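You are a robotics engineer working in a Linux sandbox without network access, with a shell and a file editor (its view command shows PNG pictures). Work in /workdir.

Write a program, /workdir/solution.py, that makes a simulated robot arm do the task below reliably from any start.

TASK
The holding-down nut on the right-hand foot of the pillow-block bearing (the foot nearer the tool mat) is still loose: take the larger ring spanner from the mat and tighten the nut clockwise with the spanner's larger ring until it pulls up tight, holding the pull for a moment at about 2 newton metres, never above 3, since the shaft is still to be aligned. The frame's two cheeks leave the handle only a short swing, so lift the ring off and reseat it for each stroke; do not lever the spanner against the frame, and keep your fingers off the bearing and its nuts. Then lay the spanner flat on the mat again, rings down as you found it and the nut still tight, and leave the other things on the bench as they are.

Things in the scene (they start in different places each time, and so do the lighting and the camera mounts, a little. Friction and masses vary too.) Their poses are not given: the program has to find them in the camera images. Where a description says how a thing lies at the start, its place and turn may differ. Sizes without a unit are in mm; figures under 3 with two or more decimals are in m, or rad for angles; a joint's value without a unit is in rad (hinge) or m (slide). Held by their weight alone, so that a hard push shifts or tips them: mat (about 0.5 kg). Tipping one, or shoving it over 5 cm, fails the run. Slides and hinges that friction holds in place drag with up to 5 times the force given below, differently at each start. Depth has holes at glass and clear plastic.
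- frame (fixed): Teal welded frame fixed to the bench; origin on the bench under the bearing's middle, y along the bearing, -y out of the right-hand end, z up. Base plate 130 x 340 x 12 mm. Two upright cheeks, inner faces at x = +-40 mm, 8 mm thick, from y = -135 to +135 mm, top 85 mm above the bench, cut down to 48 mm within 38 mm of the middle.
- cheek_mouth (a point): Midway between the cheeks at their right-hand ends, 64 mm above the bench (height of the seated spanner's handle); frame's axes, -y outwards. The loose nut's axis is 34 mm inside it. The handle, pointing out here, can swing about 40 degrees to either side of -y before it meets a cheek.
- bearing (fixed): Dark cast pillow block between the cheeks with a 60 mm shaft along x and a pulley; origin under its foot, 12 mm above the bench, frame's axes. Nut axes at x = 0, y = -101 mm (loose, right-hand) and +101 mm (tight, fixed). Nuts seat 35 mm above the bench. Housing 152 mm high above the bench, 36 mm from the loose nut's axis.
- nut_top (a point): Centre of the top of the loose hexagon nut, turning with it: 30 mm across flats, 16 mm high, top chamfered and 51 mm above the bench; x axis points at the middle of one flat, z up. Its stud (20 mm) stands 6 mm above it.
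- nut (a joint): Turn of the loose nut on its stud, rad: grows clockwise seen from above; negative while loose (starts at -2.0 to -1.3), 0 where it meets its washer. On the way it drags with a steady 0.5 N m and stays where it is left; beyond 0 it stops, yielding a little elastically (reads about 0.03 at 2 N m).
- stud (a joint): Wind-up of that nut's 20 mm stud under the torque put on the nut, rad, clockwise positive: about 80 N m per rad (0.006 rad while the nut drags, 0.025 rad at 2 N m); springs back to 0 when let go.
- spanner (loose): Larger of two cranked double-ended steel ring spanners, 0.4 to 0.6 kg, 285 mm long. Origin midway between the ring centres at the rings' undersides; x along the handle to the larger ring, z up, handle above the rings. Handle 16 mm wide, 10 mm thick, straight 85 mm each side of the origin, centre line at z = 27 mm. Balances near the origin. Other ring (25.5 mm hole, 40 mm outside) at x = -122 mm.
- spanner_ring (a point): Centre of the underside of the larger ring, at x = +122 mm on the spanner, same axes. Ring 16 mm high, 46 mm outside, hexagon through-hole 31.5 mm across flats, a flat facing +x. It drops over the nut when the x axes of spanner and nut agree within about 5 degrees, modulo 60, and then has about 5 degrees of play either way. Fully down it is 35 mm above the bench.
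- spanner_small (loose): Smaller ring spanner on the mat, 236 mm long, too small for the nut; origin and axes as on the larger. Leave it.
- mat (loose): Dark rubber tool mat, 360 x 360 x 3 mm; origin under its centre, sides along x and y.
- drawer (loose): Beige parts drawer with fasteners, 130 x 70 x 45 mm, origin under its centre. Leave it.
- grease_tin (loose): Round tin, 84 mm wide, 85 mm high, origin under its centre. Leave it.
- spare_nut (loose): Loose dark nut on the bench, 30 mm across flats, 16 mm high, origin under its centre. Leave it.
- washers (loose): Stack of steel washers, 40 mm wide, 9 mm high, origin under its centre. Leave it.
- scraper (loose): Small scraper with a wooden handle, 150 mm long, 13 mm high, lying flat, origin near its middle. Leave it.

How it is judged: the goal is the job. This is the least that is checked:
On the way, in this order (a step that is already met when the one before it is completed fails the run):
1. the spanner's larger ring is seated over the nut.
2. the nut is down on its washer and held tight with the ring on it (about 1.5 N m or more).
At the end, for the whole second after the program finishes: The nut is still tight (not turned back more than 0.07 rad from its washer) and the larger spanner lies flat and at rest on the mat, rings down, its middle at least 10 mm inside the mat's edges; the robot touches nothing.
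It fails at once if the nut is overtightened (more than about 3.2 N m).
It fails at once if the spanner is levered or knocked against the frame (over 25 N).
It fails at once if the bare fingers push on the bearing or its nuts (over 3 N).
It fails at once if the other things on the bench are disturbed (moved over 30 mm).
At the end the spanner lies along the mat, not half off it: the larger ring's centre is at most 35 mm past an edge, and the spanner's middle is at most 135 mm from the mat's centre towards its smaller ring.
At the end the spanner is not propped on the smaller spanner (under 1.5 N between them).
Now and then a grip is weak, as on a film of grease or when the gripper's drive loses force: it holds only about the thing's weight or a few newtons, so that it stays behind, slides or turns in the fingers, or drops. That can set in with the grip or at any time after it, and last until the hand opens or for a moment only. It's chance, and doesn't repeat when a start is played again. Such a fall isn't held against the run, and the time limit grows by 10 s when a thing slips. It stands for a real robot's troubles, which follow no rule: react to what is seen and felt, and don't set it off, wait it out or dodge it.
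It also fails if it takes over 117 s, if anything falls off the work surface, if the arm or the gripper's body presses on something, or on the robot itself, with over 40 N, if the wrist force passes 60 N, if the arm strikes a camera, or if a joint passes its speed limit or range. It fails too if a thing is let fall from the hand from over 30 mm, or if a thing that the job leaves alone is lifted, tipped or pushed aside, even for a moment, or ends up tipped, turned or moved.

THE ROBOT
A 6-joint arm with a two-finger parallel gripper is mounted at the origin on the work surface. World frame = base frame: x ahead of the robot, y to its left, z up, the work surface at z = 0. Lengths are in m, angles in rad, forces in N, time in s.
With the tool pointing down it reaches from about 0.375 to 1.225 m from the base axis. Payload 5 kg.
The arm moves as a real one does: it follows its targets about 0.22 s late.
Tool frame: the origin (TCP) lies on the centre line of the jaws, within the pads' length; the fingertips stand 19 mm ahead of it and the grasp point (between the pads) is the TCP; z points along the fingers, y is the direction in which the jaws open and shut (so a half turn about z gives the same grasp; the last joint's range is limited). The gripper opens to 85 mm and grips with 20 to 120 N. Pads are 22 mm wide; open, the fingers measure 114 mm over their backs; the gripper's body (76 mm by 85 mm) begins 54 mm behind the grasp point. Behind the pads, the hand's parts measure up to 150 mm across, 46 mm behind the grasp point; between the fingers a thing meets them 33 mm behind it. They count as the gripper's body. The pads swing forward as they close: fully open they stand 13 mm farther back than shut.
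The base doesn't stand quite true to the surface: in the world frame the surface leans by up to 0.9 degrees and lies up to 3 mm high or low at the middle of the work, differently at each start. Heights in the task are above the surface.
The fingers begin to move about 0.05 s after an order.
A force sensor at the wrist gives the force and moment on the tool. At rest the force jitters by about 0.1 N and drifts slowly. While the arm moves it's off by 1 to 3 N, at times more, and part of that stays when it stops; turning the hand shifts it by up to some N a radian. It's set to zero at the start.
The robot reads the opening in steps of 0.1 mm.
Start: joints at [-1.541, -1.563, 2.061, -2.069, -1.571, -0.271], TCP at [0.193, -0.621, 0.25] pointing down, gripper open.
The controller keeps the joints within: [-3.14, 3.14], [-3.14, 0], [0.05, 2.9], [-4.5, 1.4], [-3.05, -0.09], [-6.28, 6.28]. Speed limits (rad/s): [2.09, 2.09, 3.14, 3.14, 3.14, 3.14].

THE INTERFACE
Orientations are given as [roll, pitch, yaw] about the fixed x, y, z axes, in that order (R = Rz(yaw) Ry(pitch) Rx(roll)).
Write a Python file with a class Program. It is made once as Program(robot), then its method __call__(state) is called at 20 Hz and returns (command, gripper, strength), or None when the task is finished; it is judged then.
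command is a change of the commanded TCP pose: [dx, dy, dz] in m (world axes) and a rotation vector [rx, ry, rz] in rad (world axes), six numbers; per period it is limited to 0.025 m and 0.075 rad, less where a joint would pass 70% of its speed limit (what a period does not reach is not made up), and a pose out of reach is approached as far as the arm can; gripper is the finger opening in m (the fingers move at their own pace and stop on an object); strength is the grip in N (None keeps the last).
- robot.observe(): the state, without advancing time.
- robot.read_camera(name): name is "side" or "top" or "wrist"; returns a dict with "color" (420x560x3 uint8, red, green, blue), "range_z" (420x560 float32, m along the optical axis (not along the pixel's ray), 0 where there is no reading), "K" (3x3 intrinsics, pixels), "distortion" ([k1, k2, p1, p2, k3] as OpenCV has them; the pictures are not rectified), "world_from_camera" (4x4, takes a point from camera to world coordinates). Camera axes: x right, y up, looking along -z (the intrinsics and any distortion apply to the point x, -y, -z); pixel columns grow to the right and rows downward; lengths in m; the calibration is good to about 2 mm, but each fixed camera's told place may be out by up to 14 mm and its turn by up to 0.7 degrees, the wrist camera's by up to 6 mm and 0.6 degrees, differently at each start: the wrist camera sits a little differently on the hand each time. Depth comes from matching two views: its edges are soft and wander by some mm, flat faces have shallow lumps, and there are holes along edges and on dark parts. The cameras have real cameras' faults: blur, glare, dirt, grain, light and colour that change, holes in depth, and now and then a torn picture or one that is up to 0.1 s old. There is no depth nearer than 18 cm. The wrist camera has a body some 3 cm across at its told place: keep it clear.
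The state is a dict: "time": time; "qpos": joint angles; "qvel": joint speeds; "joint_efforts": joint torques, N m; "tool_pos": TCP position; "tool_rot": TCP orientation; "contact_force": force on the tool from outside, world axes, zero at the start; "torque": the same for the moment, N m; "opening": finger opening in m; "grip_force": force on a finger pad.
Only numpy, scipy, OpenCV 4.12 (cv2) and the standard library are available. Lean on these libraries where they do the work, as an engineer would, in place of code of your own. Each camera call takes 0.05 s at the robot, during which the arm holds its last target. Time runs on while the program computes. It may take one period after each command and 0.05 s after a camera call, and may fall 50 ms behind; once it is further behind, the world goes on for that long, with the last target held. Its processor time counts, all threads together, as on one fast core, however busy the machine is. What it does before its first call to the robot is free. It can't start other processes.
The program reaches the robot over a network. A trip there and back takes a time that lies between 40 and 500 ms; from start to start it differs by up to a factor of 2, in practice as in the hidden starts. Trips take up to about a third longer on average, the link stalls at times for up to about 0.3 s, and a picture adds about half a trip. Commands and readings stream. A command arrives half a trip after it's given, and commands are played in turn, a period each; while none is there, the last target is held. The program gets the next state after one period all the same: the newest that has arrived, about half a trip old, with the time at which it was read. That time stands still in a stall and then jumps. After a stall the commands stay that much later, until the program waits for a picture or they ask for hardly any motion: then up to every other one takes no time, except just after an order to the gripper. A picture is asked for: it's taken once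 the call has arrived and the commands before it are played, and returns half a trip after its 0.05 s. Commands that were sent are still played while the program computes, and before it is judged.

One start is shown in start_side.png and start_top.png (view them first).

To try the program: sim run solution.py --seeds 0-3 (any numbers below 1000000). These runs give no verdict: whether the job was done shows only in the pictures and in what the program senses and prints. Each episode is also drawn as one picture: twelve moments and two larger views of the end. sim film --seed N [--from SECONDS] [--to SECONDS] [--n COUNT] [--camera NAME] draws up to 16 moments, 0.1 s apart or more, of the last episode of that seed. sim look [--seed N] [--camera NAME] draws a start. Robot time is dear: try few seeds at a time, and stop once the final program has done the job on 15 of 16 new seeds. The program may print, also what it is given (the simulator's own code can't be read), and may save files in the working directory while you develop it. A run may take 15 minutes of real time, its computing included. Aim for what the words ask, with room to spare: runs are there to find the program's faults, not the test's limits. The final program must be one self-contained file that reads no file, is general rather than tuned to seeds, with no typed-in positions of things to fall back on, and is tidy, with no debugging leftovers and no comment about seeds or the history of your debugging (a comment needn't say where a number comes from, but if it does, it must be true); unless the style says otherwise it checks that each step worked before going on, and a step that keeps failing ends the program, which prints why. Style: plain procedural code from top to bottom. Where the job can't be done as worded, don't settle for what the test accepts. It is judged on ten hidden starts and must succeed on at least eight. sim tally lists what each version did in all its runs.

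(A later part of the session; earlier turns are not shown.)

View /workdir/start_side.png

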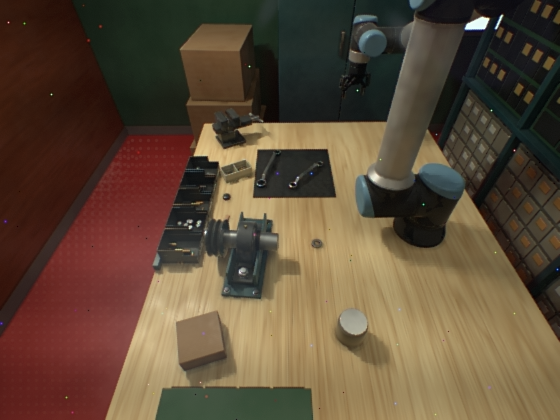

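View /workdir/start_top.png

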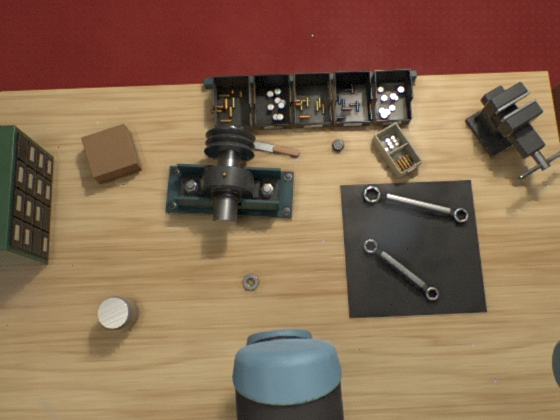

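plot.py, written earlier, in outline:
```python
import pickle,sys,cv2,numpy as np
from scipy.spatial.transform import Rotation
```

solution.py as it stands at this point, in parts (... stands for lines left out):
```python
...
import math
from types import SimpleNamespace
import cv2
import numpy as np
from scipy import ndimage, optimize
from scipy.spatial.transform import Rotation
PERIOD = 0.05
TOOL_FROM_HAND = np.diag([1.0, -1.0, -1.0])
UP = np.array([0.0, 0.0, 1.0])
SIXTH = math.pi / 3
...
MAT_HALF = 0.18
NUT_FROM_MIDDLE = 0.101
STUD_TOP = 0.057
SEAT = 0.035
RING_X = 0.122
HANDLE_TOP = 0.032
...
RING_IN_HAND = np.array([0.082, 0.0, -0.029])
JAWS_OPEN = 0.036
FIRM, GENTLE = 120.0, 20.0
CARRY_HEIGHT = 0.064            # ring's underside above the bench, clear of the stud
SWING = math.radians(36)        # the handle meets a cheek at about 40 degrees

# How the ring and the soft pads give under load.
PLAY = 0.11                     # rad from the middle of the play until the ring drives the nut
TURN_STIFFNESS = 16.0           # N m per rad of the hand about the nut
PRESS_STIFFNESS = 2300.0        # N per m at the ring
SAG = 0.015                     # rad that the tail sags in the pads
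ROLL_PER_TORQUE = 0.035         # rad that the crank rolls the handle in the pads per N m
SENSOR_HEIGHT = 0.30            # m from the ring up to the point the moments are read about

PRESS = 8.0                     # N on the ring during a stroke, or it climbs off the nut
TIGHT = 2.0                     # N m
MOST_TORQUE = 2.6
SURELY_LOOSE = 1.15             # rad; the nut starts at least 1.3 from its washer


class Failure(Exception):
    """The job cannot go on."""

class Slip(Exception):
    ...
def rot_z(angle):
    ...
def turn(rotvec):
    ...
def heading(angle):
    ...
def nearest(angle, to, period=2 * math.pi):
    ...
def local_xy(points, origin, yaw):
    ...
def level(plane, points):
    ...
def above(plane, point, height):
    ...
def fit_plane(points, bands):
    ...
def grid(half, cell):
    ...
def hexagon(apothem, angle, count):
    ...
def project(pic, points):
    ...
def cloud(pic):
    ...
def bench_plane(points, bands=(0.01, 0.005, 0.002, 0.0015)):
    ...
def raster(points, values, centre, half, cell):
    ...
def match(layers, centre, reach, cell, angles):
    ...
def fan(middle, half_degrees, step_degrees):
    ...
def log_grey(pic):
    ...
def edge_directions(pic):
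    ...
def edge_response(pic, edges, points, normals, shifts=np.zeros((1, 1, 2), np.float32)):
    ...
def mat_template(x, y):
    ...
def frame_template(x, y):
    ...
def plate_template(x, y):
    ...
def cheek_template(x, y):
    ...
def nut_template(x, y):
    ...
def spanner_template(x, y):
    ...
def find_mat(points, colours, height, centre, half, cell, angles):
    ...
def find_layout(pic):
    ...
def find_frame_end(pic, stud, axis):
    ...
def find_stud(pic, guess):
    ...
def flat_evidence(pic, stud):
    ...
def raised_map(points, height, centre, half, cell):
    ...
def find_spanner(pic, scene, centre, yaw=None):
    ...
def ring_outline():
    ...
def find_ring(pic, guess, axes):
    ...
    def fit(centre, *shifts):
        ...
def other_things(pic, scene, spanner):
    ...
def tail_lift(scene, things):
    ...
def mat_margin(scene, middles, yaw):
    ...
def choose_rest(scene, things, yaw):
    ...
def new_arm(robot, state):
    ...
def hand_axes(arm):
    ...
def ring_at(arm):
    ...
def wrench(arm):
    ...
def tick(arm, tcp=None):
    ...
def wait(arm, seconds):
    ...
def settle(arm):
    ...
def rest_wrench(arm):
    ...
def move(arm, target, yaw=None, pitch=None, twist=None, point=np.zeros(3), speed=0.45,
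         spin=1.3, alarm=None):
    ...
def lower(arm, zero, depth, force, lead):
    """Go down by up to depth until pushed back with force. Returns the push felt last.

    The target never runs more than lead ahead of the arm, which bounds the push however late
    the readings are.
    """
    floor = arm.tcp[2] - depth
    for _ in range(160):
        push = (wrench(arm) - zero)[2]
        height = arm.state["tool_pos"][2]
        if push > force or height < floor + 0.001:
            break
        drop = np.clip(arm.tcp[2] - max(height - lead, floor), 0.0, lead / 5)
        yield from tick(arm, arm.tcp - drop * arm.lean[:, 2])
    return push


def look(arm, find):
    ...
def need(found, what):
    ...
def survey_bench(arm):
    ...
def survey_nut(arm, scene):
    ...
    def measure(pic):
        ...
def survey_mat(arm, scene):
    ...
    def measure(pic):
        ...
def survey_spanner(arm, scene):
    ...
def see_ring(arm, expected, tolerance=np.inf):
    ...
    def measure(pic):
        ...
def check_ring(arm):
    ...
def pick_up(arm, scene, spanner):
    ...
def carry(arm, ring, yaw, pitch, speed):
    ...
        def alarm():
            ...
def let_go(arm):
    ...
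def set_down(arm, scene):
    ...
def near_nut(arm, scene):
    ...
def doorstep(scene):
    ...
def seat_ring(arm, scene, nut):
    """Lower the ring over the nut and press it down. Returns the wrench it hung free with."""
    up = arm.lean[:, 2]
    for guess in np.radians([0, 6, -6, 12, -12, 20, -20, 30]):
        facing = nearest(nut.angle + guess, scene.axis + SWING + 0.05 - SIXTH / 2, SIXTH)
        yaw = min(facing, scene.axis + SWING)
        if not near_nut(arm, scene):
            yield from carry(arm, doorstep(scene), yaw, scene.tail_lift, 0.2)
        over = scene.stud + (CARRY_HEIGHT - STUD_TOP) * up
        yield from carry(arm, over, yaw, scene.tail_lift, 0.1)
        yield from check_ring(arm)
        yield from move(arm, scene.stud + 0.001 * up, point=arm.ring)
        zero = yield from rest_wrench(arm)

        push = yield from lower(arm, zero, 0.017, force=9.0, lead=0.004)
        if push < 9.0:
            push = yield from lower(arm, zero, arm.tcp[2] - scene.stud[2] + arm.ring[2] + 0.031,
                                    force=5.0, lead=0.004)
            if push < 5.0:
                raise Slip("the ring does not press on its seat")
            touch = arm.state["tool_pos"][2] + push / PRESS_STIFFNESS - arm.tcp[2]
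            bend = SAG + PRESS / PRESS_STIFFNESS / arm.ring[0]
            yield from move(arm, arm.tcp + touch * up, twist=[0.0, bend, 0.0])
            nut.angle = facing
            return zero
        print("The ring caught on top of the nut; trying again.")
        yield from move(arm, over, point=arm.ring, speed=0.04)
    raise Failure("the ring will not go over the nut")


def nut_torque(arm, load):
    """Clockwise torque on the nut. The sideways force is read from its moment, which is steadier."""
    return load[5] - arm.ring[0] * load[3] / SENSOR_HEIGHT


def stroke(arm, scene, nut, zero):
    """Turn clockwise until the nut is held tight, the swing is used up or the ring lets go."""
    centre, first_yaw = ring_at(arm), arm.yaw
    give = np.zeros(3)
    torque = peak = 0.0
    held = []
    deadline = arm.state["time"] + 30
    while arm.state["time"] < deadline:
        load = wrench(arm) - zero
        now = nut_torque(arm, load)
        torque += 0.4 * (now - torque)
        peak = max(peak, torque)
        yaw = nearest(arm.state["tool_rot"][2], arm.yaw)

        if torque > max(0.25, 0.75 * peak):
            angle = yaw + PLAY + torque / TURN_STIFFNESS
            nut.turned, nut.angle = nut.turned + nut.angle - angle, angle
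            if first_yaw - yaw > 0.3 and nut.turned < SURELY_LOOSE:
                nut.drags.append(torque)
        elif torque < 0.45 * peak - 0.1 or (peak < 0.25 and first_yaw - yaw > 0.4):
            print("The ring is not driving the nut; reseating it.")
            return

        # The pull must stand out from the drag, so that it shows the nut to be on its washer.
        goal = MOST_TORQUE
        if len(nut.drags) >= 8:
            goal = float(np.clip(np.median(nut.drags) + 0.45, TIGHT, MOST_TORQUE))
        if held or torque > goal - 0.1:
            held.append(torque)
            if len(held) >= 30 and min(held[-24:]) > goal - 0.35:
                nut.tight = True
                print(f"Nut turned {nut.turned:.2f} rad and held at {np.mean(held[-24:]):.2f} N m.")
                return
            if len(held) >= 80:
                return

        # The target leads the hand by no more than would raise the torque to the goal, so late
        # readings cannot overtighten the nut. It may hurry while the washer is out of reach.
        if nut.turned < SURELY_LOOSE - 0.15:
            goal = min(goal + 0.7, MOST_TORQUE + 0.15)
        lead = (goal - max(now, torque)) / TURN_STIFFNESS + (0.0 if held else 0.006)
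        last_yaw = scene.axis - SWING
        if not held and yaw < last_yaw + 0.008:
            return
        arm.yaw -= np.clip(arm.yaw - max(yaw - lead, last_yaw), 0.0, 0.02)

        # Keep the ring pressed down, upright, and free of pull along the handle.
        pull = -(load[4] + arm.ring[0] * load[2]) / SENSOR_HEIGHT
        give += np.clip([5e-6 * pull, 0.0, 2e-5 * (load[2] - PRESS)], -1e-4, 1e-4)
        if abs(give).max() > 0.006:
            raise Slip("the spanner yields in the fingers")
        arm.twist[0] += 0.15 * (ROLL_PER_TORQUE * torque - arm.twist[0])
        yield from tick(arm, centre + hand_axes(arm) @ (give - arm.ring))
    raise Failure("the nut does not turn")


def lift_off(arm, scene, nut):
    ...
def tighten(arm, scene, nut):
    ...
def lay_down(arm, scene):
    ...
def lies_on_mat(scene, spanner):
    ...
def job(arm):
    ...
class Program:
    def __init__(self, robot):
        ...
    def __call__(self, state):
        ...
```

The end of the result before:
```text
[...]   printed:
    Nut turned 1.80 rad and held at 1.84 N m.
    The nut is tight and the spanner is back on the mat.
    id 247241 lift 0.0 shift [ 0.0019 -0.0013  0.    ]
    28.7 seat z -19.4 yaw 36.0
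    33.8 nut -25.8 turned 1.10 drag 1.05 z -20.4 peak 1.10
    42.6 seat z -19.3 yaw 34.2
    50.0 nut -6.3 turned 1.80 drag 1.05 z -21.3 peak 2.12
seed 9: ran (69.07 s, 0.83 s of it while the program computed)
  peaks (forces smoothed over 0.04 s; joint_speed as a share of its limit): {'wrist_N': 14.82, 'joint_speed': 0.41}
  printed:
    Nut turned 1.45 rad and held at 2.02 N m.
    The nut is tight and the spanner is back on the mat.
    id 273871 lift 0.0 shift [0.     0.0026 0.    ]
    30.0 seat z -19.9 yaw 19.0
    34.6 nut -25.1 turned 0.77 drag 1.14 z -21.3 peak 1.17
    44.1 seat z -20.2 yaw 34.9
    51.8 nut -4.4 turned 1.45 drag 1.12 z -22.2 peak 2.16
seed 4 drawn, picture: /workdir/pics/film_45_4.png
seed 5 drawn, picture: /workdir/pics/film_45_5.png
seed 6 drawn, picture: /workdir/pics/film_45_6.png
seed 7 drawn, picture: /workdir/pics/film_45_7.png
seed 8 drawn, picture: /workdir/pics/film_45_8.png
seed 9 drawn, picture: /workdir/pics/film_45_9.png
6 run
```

```bash
cd /workdir; cat > v15.py <<'E'
import pickle,sys,numpy as np,glob
from plot import *
ser=[]
for k in sys.argv[1:]:
    L=pickle.load(open('data/r%s.pkl'%k,'rb'))['log'];tags=[l[3] for l in L];e=max(i for i,t in enumerate(tags) if t=='stroke')
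    j=max(i for i in range(e) if tags[i]=='carry')+8
    S=[l[0] for l in L];R=Rotation.from_euler('xyz',[s['tool_rot'] for s in S]).as_matrix()@np.diag([1,-1,-1])
    F=np.einsum('nji,nj->in',R,[s['contact_force'] for s in S]);M=np.einsum('nji,nj->in',R,[s['torque'] for s in S]);F-=F[:,e+45:e+50].mean(1)[:,None];M-=M[:,j:j+1]
    sl=slice(e-110,e+20);yaw=np.array([[s['tool_rot'][2] for s in S],[l[2] for l in L]])[:,sl]
    ser.append((k,np.vstack([(M[2]-.083*M[0]/.3)[sl],(M[2]-.083*F[1])[sl],F[2,sl]/10,np.clip((yaw[0]-yaw[1])*16,-.2,2)])))
    Q=np.array([s['joint_efforts'] for s in S]);f=slice(e-20,e);z=slice(e+45,e+50);p=S[e]['tool_pos'];Fw=np.array([s['contact_force'] for s in S])
    dF=Fw[f].mean(0)-Fw[z].mean(0)
    print(k,'Mz',M[2,f].mean().round(2),'j6',(Q[f,5].mean()-Q[z,5].mean()).round(2),'base from sensor',(p[0]*dF[1]-p[1]*dF[0]+M[2,f].mean()).round(2),'j1',(Q[f,0].mean()-Q[z,0].mean()).round(2))
plot(np.arange(130)*.05,ser,['']*130,W=1300)
E
python3 v15.py 244340 209165 247241 266497 246841 273871
```

View /workdir/m.png

```text
244340 Mz 1.02 j6 1.0 base from sensor -1.68 j1 1.87
209165 Mz 0.73 j6 0.73 base from sensor -3.45 j1 3.7
247241 Mz 0.74 j6 0.8 base from sensor -3.62 j1 3.09
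266497 Mz 1.01 j6 1.0 base from sensor -3.7 j1 3.5
246841 Mz 0.83 j6 0.81 base from sensor -3.41 j1 3.95
273871 Mz 0.8 j6 0.79 base from sensor -2.4 j1 2.73
```

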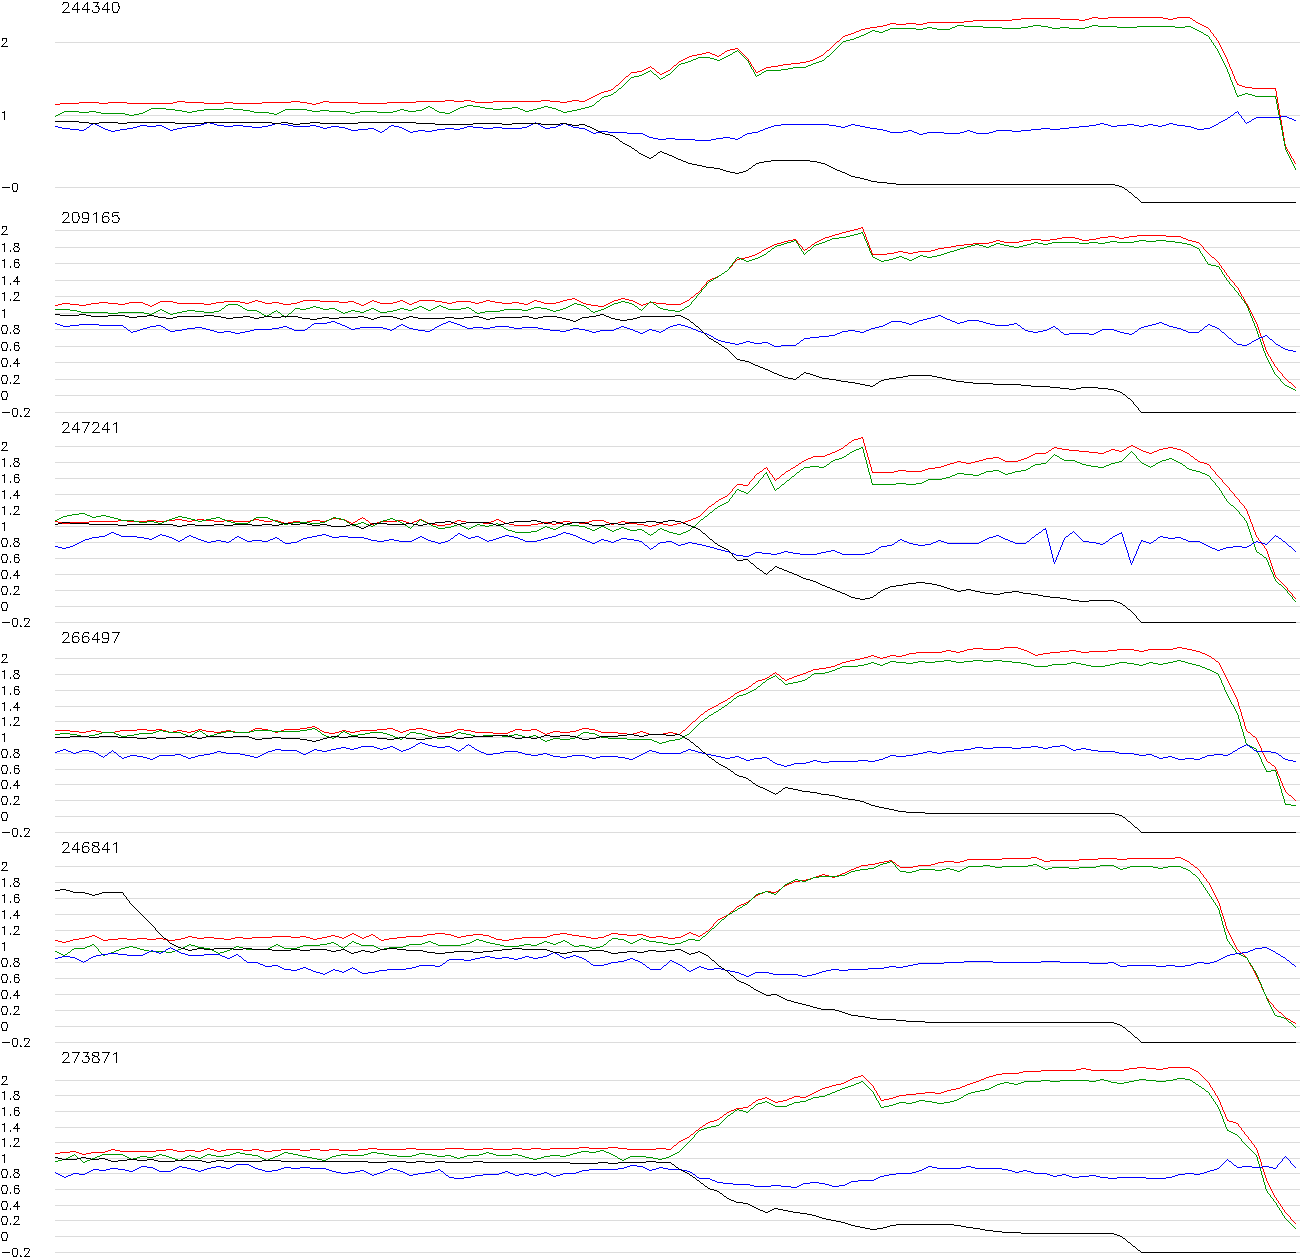

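```bash
cd /workdir; python3 - <<'E'
s=open('solution.py').read()
s=s.replace("SENSOR_HEIGHT = 0.30            # m from the ring up to the point the moments are read about","SENSOR_LEVER = 0.33             # N m read at the wrist per N of level force on the ring")
s=s.replace("SENSOR_HEIGHT","SENSOR_LEVER")
s=s.replace("TIGHT = 2.0  ","TIGHT = 2.05 ")
s=s.replace("(0.0 if held else 0.006)","0.005")
s=s.replace("if len(held) >= 30 and min(held[-24:]) > goal - 0.35:","if len(held) >= 24 and min(held[-24:]) > goal - 0.2:")
s=s.replace("if len(held) >= 80:","if len(held) >= 120:")
s=s.replace("if not held and yaw < last_yaw + 0.008:","if torque < goal - 0.2 and yaw < last_yaw + 0.008:")
open('solution.py','w').write(s)
E
cat solution.py dbg_tail.py > dbg.py; sim run dbg.py --seeds 0; sim run dbg.py --seeds 26
```

```text
seed 0: ran (68.19 s, 0.9 s of it while the program computed)
  peaks (forces smoothed over 0.04 s; joint_speed as a share of its limit): {'wrist_N': 14.77, 'joint_speed': 0.46}
  printed:
    Nut turned 1.58 rad and held at 2.00 N m.
    The nut is tight and the spanner is back on the mat.
    id 246858 lift 0.03591389689390774 shift [0.0034 0.0017 0.    ]
    28.4 seat z -22.7 yaw 23.5
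    34.1 nut -25.5 turned 0.85 drag 1.09 z -23.7 peak 1.15
    43.8 seat z -22.8 yaw 34.5
    52.8 nut -7.1 turned 1.58 drag 1.08 z -24.5 peak 2.05
seed 0 drawn, picture: /workdir/pics/film_46_0.png
1 run
seed 26: ran (68.28 s, 0.99 s of it while the program computed)
  peaks (forces smoothed over 0.04 s; joint_speed as a share of its limit): {'wrist_N': 15.82, 'joint_speed': 0.39}
  printed:
    Nut turned 1.65 rad and held at 2.02 N m.
    The nut is tight and the spanner is back on the mat.
    id 260945 lift 0.0 shift [ 0.0049 -0.0004  0.    ]
    29.0 seat z -20.4 yaw 27.0
    34.1 nut -25.4 turned 0.92 drag 1.08 z -21.8 peak 1.12
    43.6 seat z -20.2 yaw 34.6
    52.5 nut -7.5 turned 1.65 drag 1.08 z -22.3 peak 2.11
seed 26 drawn, picture: /workdir/pics/film_47_26.png
1 run
```

```bash
cd /workdir; sim run dbg.py --seeds 27; python3 plot.py data/r228961.pkl 20 70; sim film --seed 27 --from 37 --to 46 --n 4 --camera top; sim film --seed 0 --from 29 --to 34 --n 4 --camera side
```

View /workdir/m.png

```text
seed 27: ran (82.83 s, 1.01 s of it while the program computed)
  peaks (forces smoothed over 0.04 s; joint_speed as a share of its limit): {'wrist_N': 17.89, 'joint_speed': 0.43}
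  printed:
    Nut turned 2.01 rad and held at 2.11 N m.
    The nut is tight and the spanner is back on the mat.
    id 228961 lift 0.05958073990057762 shift [-0.0002  0.0037  0.    ]
    30.3 seat z -21.9 yaw -10.5
    32.5 nut -25.7 turned 0.27 drag 1.01 z -23.3 peak 1.03
    42.6 seat z -22.2 yaw 34.3
    49.2 nut -25.7 turned 1.31 drag 1.02 z -23.3 peak 1.08
    59.4 seat z -22.3 yaw 34.3
    67.6 nut -5.6 turned 2.01 drag 1.02 z -24.5 peak 2.25
seed 27 drawn, picture: /workdir/pics/film_48_27.png
1 run
picture: /workdir/pics/part_1_27.png
picture: /workdir/pics/part_2_0.png
```

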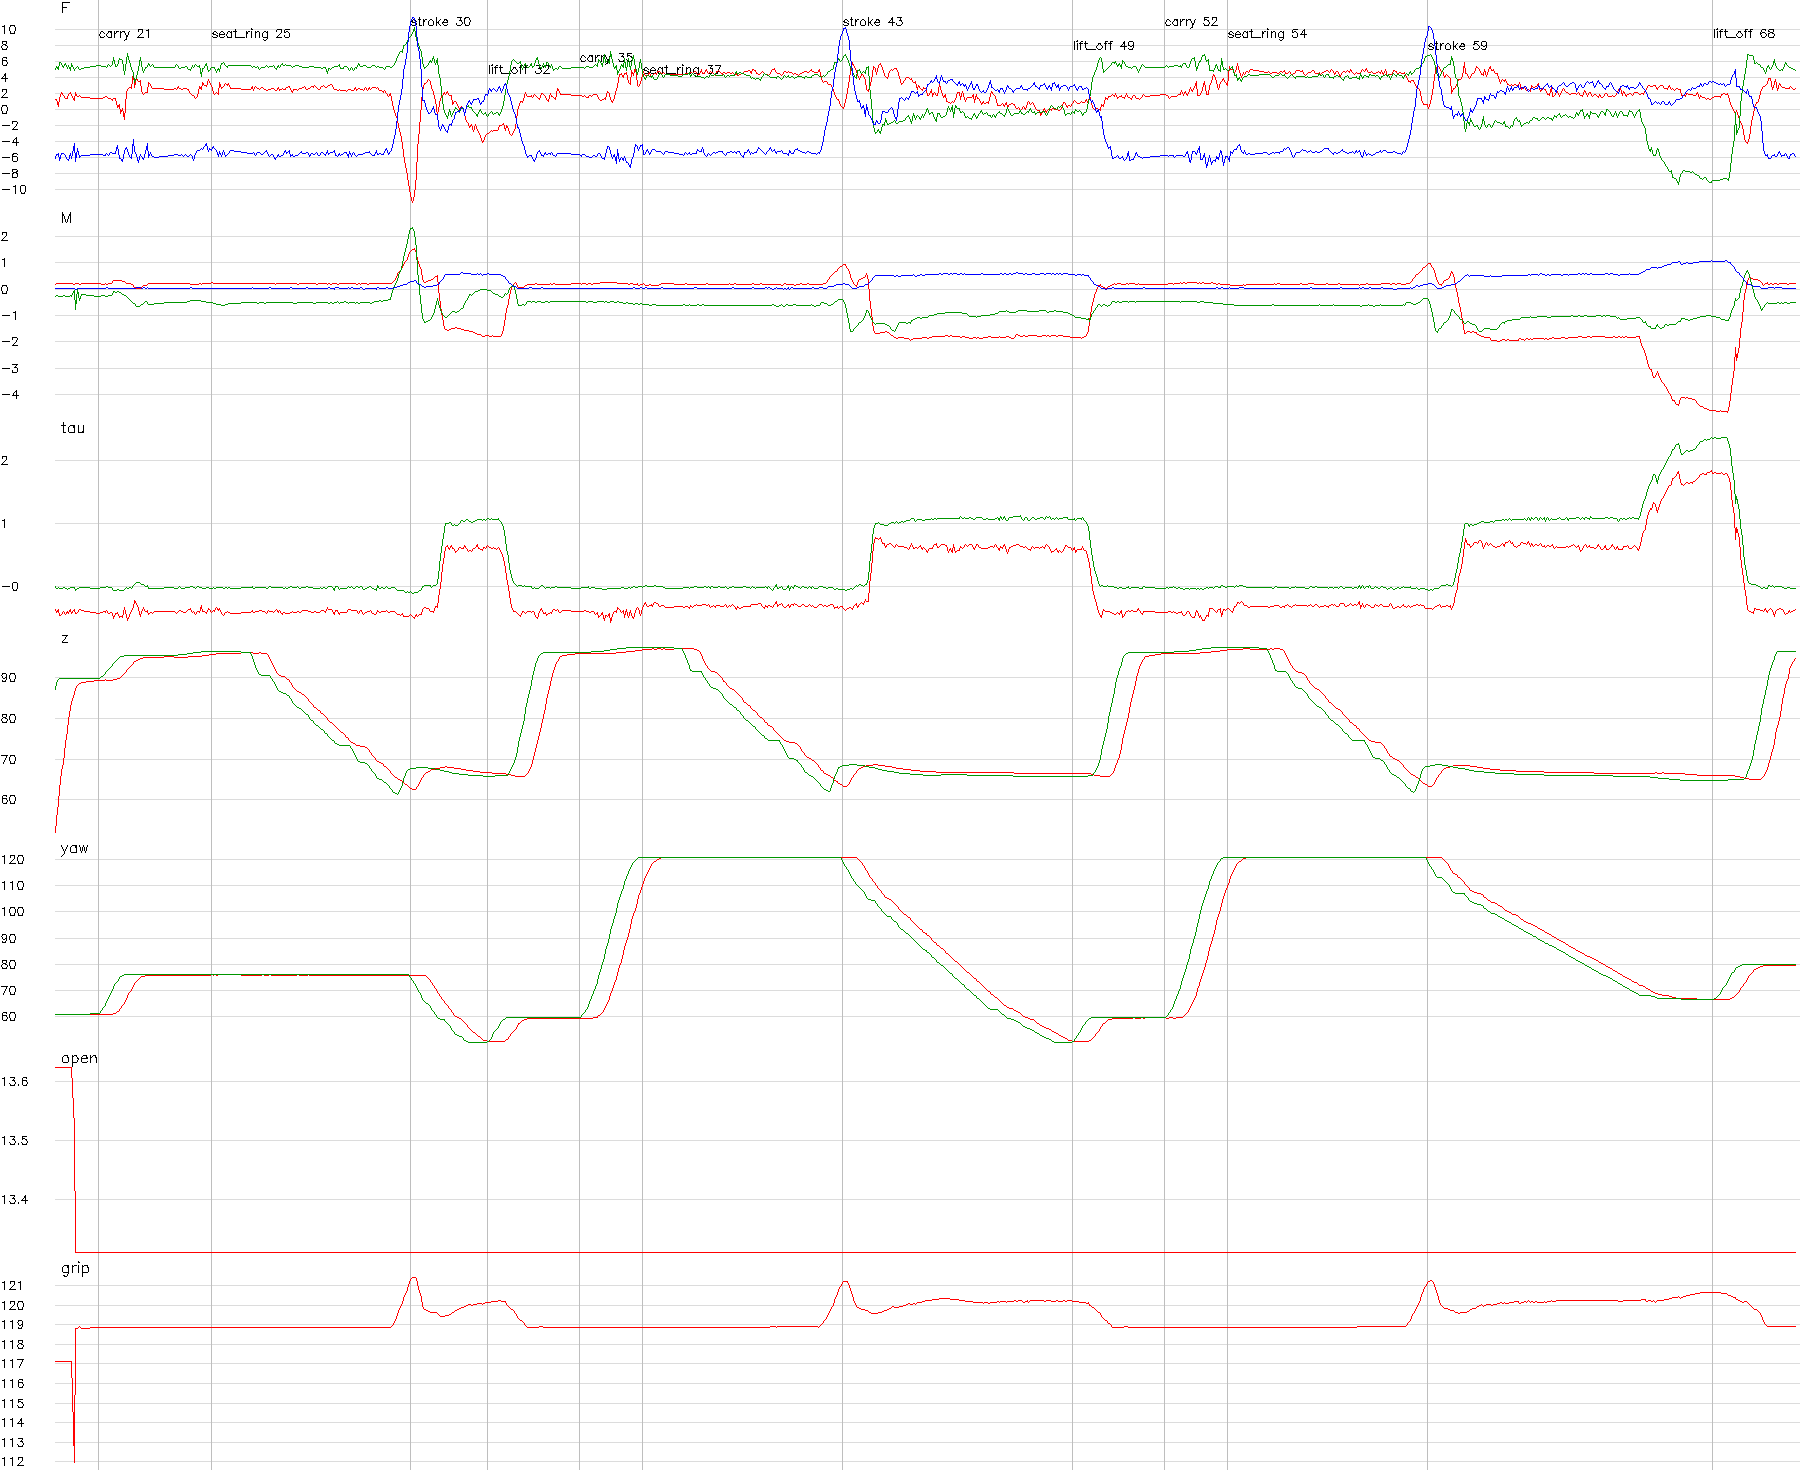

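View /workdir/pics/part_1_27.png

View /workdir/pics/film_46_0.png

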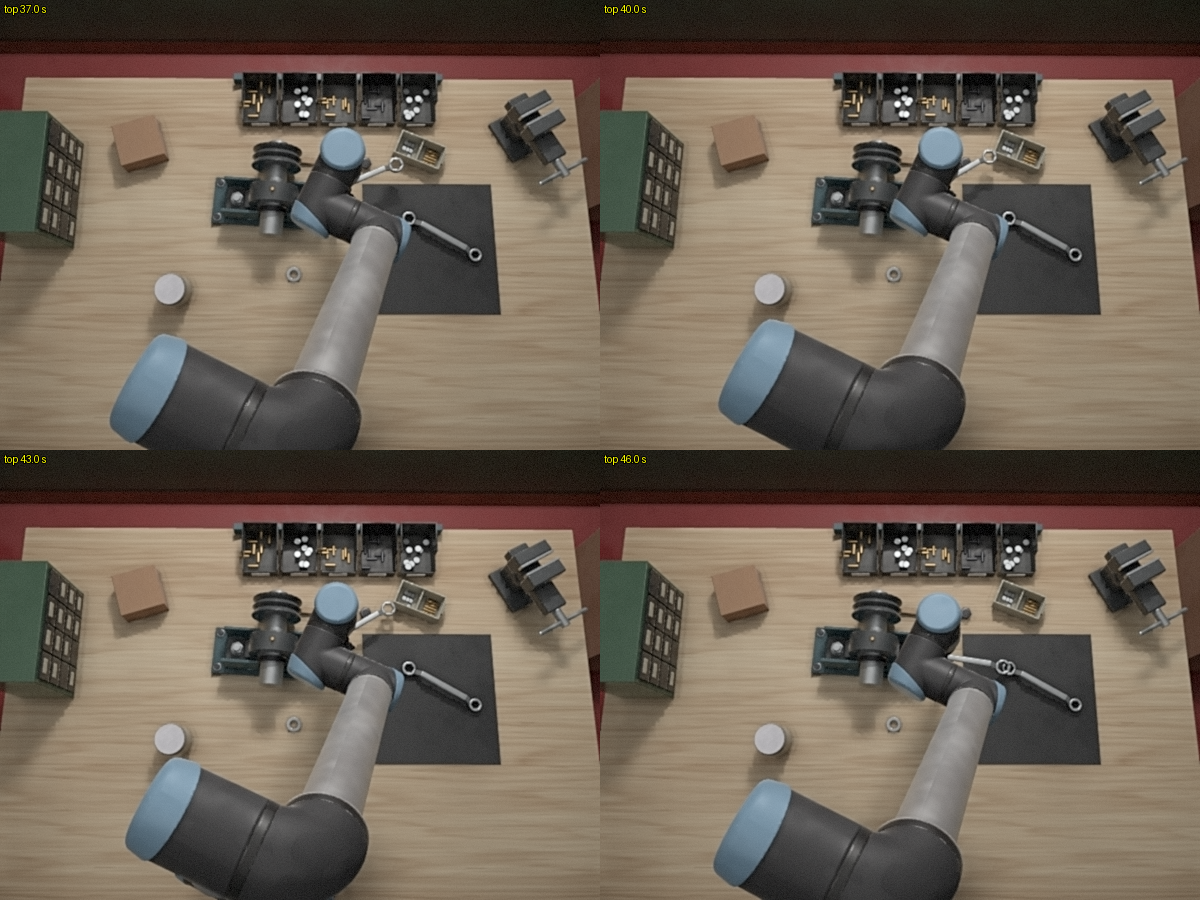

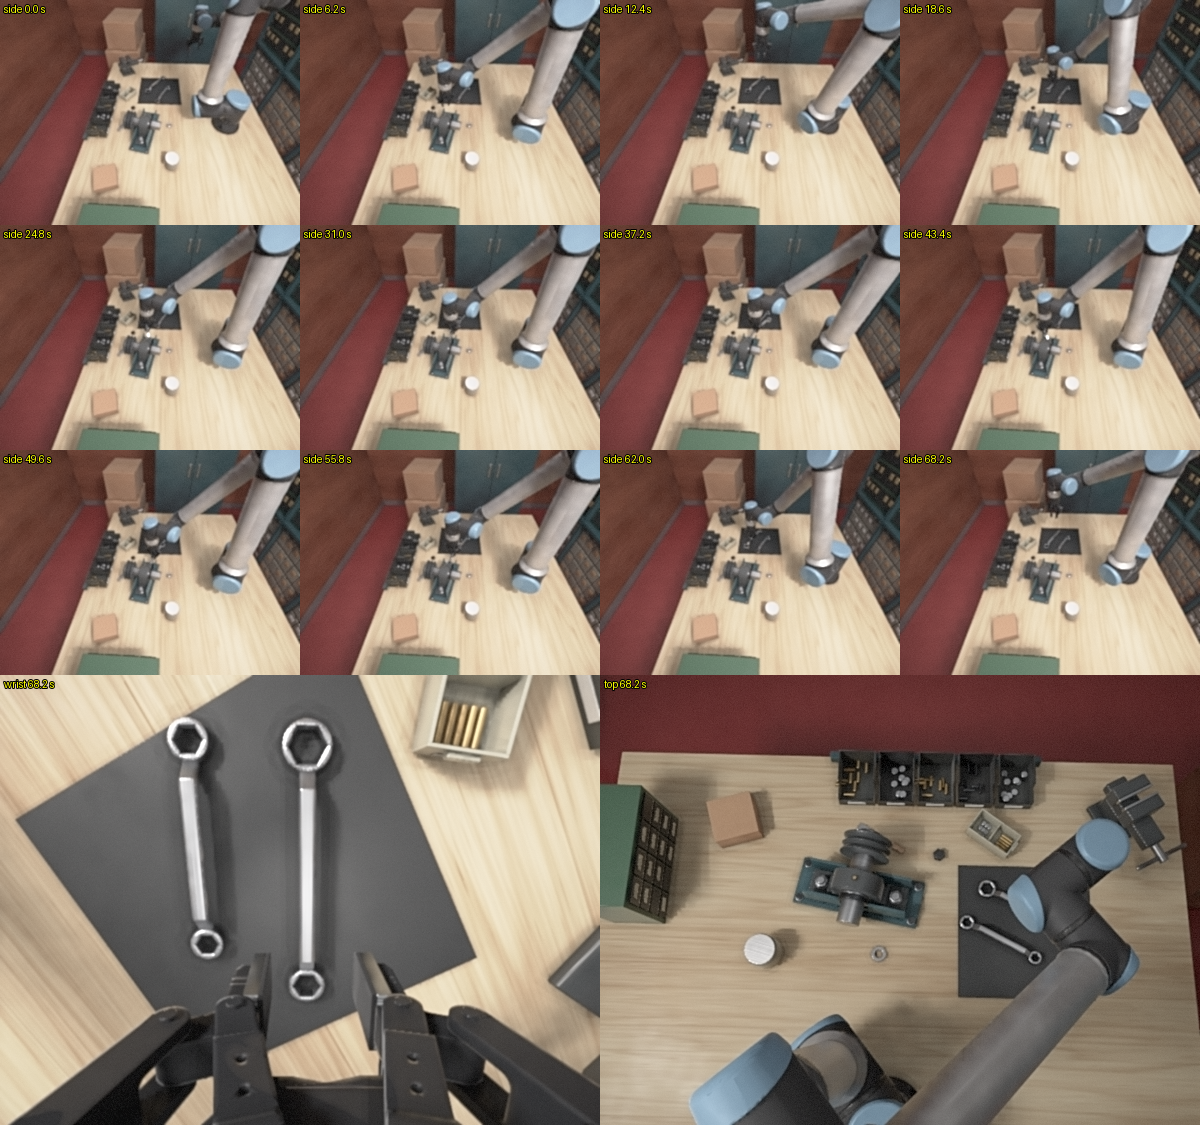

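```bash
cd /workdir; python3 - <<'E'
s=open('solution.py').read()
i=s.index("        push = yield from lower(arm, zero, 0.017");j=s.index("            nut.angle = facing")
s=s[:i]+'''        push = yield from lower(arm, zero, 0.035, force=PRESS, lead=0.004)
        if push < PRESS:
            raise Slip("the ring does not press on its seat")
        touch = arm.state["tool_pos"][2] + push / PRESS_STIFFNESS - arm.tcp[2]
        if ring_at(arm)[2] + touch < scene.stud[2] - STUD_TOP + SEAT + 0.006:
            # Pressing by a turn of the hand, rather than by going lower, keeps the spanner level.
            yield from move(arm, arm.tcp + touch * up, twist=[0.0, SAG + PRESS_TWIST, 0.0])
'''+s[j:]
s=s.replace("PRESS_STIFFNESS = 2300.0        # N per m at the ring","PRESS_STIFFNESS = 3000.0        # N per m at the ring")
s=s.replace("or it climbs off the nut\n","or it climbs off the nut\nPRESS_TWIST = 0.05              # rad that the handle pitches in the pads under that push\n")
s=s.replace('''        drop = np.clip(arm.tcp[2] - max(height - lead, floor), 0.0, lead / 5)
''','''        ahead = lead * np.clip(1 - push / force, 0.3, 1.0)
        drop = np.clip(arm.tcp[2] - max(height - ahead, floor), 0.0, lead / 5)
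''')
s=s.replace("for _ in range(160):","for _ in range(200):")
open('solution.py','w').write(s)
E
cat > inj_tail.py <<'E'

# id: (tag, occurrence, delay, opening, seconds (None: until the hand opens), hide from the program)
PLAN=PLAN_HERE
IN=dict(t=None,over=False,last=None,n=0,tag=None,t0=0)
_P2=Program
class Program(_P2):
    def __call__(s,st):
        plan=PLAN.get(int(abs(DB['pics'][0][1]['world_from_camera'][0,3]*1e6))) if DB['pics'] else None
        if plan is None: return super().__call__(st)
        tag,occ,delay,op,dur,hide=plan
        if IN['t'] is None: IN['last']=st
        elif hide and DB['arm'].opening==0 and st['opening']>.01 and not IN.get('opened'):
            st=dict(st,opening=IN['last']['opening'],grip_force=IN['last']['grip_force'])
        out=super().__call__(st)
        if out is None:return None
        starts=[float(e.split()[0]) for e in DB['ev'] if e.endswith('> '+tag)]
        if IN['t'] is None and len(starts)>=occ and st['time']>starts[occ-1]+delay and DB['arm'].pinch: IN['t']=st['time'];print('INJECT',st['time'],plan)
        if IN['t'] is not None and not IN['over']:
            if out[1]>.02: IN['opened']=True
            if out[1]>.02 or (dur and st['time']>IN['t']+dur): IN['over']=True
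            else: out=(out[0],op,20.)
        return out
E
mk(){ cat solution.py dbg_tail.py > inj.py; sed "s/PLAN_HERE/$1/" inj_tail.py >> inj.py; }; declare -f mk > mk.sh
mk "{237163:('carry',1,1.2,.0158,None,True),247916:('carry',3,.7,.02,.5,False),266497:('lift_off',1,0,.0158,None,True),244340:('stroke',2,5.5,.02,None,False)}"; sim run inj.py --seeds 2-5
```

```text
seed 2: stopped at 34.36 s: the force at the wrist passed 60 N (34.36 s, 1.11 s of it while the program computed)
  peaks (forces smoothed over 0.04 s; joint_speed as a share of its limit): {'wrist_N': 62.16, 'joint_speed': 0.45}
  printed:
    INJECT 20.5333 ('carry', 1, 1.2, 0.0158, None, True)
    Slip at 23.6 s: the ring has moved in the hand.
seed 3: ran (59.23 s, 1.58 s of it while the program computed)
  peaks (forces smoothed over 0.04 s; joint_speed as a share of its limit): {'wrist_N': 24.64, 'joint_speed': 0.38}
  printed:
    INJECT 33.85 ('carry', 3, 0.7, 0.02, 0.5, False)
    Slip at 34.1 s: the grip gave way.
    Slip at 43.3 s: the fingers missed the handle.
    Slip at 51.7 s: the fingers missed the handle.
    Stopped: cannot find the spanner again.
    id 247916 lift 0.0 shift [-0.      0.0003  0.    ]
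    27.4 seat z -21.1 yaw 14.5
    30.8 nut -25.5 turned 0.70 drag 1.06 z -22.0 peak 1.10
seed 4: ran (92.0 s, 1.54 s of it while the program computed)
  peaks (forces smoothed over 0.04 s; joint_speed as a share of its limit): {'wrist_N': 25.74, 'joint_speed': 0.44}
  printed:
    INJECT 36.3333 ('lift_off', 1, 0, 0.0158, None, True)
    Slip at 40.1 s: the ring has moved in the hand.
    Nut turned 1.60 rad and held at 2.13 N m.
    The nut is tight and the spanner is back on the mat.
    id 266497 lift 0.0 shift [-0.0008 -0.0003  0.    ]
    30.7 seat z -21.2 yaw 27.5
    36.3 nut -25.8 turned 0.93 drag 1.03 z -21.7 peak 1.08
    66.2 seat z -20.2 yaw 34.2
    74.6 nut -4.5 turned 1.60 drag 1.03 z -21.4 peak 2.19
seed 5: stopped at 85.73 s: the force at the wrist passed 60 N (85.73 s, 1.25 s of it while the program computed)
  peaks (forces smoothed over 0.04 s; joint_speed as a share of its limit): {'wrist_N': 62.14, 'joint_speed': 0.42}
  printed:
    Slip at 23.0 s: the ring has moved in the hand.
    Slip at 36.8 s: the grip gave way.
    INJECT 76.725 ('stroke', 2, 5.5, 0.02, None, False)
    Slip at 77.0 s: the grip gave way.
seed 2 drawn, picture: /workdir/pics/film_52_2.png
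seed 3 drawn, picture: /workdir/pics/film_52_3.png
seed 4 drawn, picture: /workdir/pics/film_52_4.png
seed 5 drawn, picture: /workdir/pics/film_52_5.png
4 run
```

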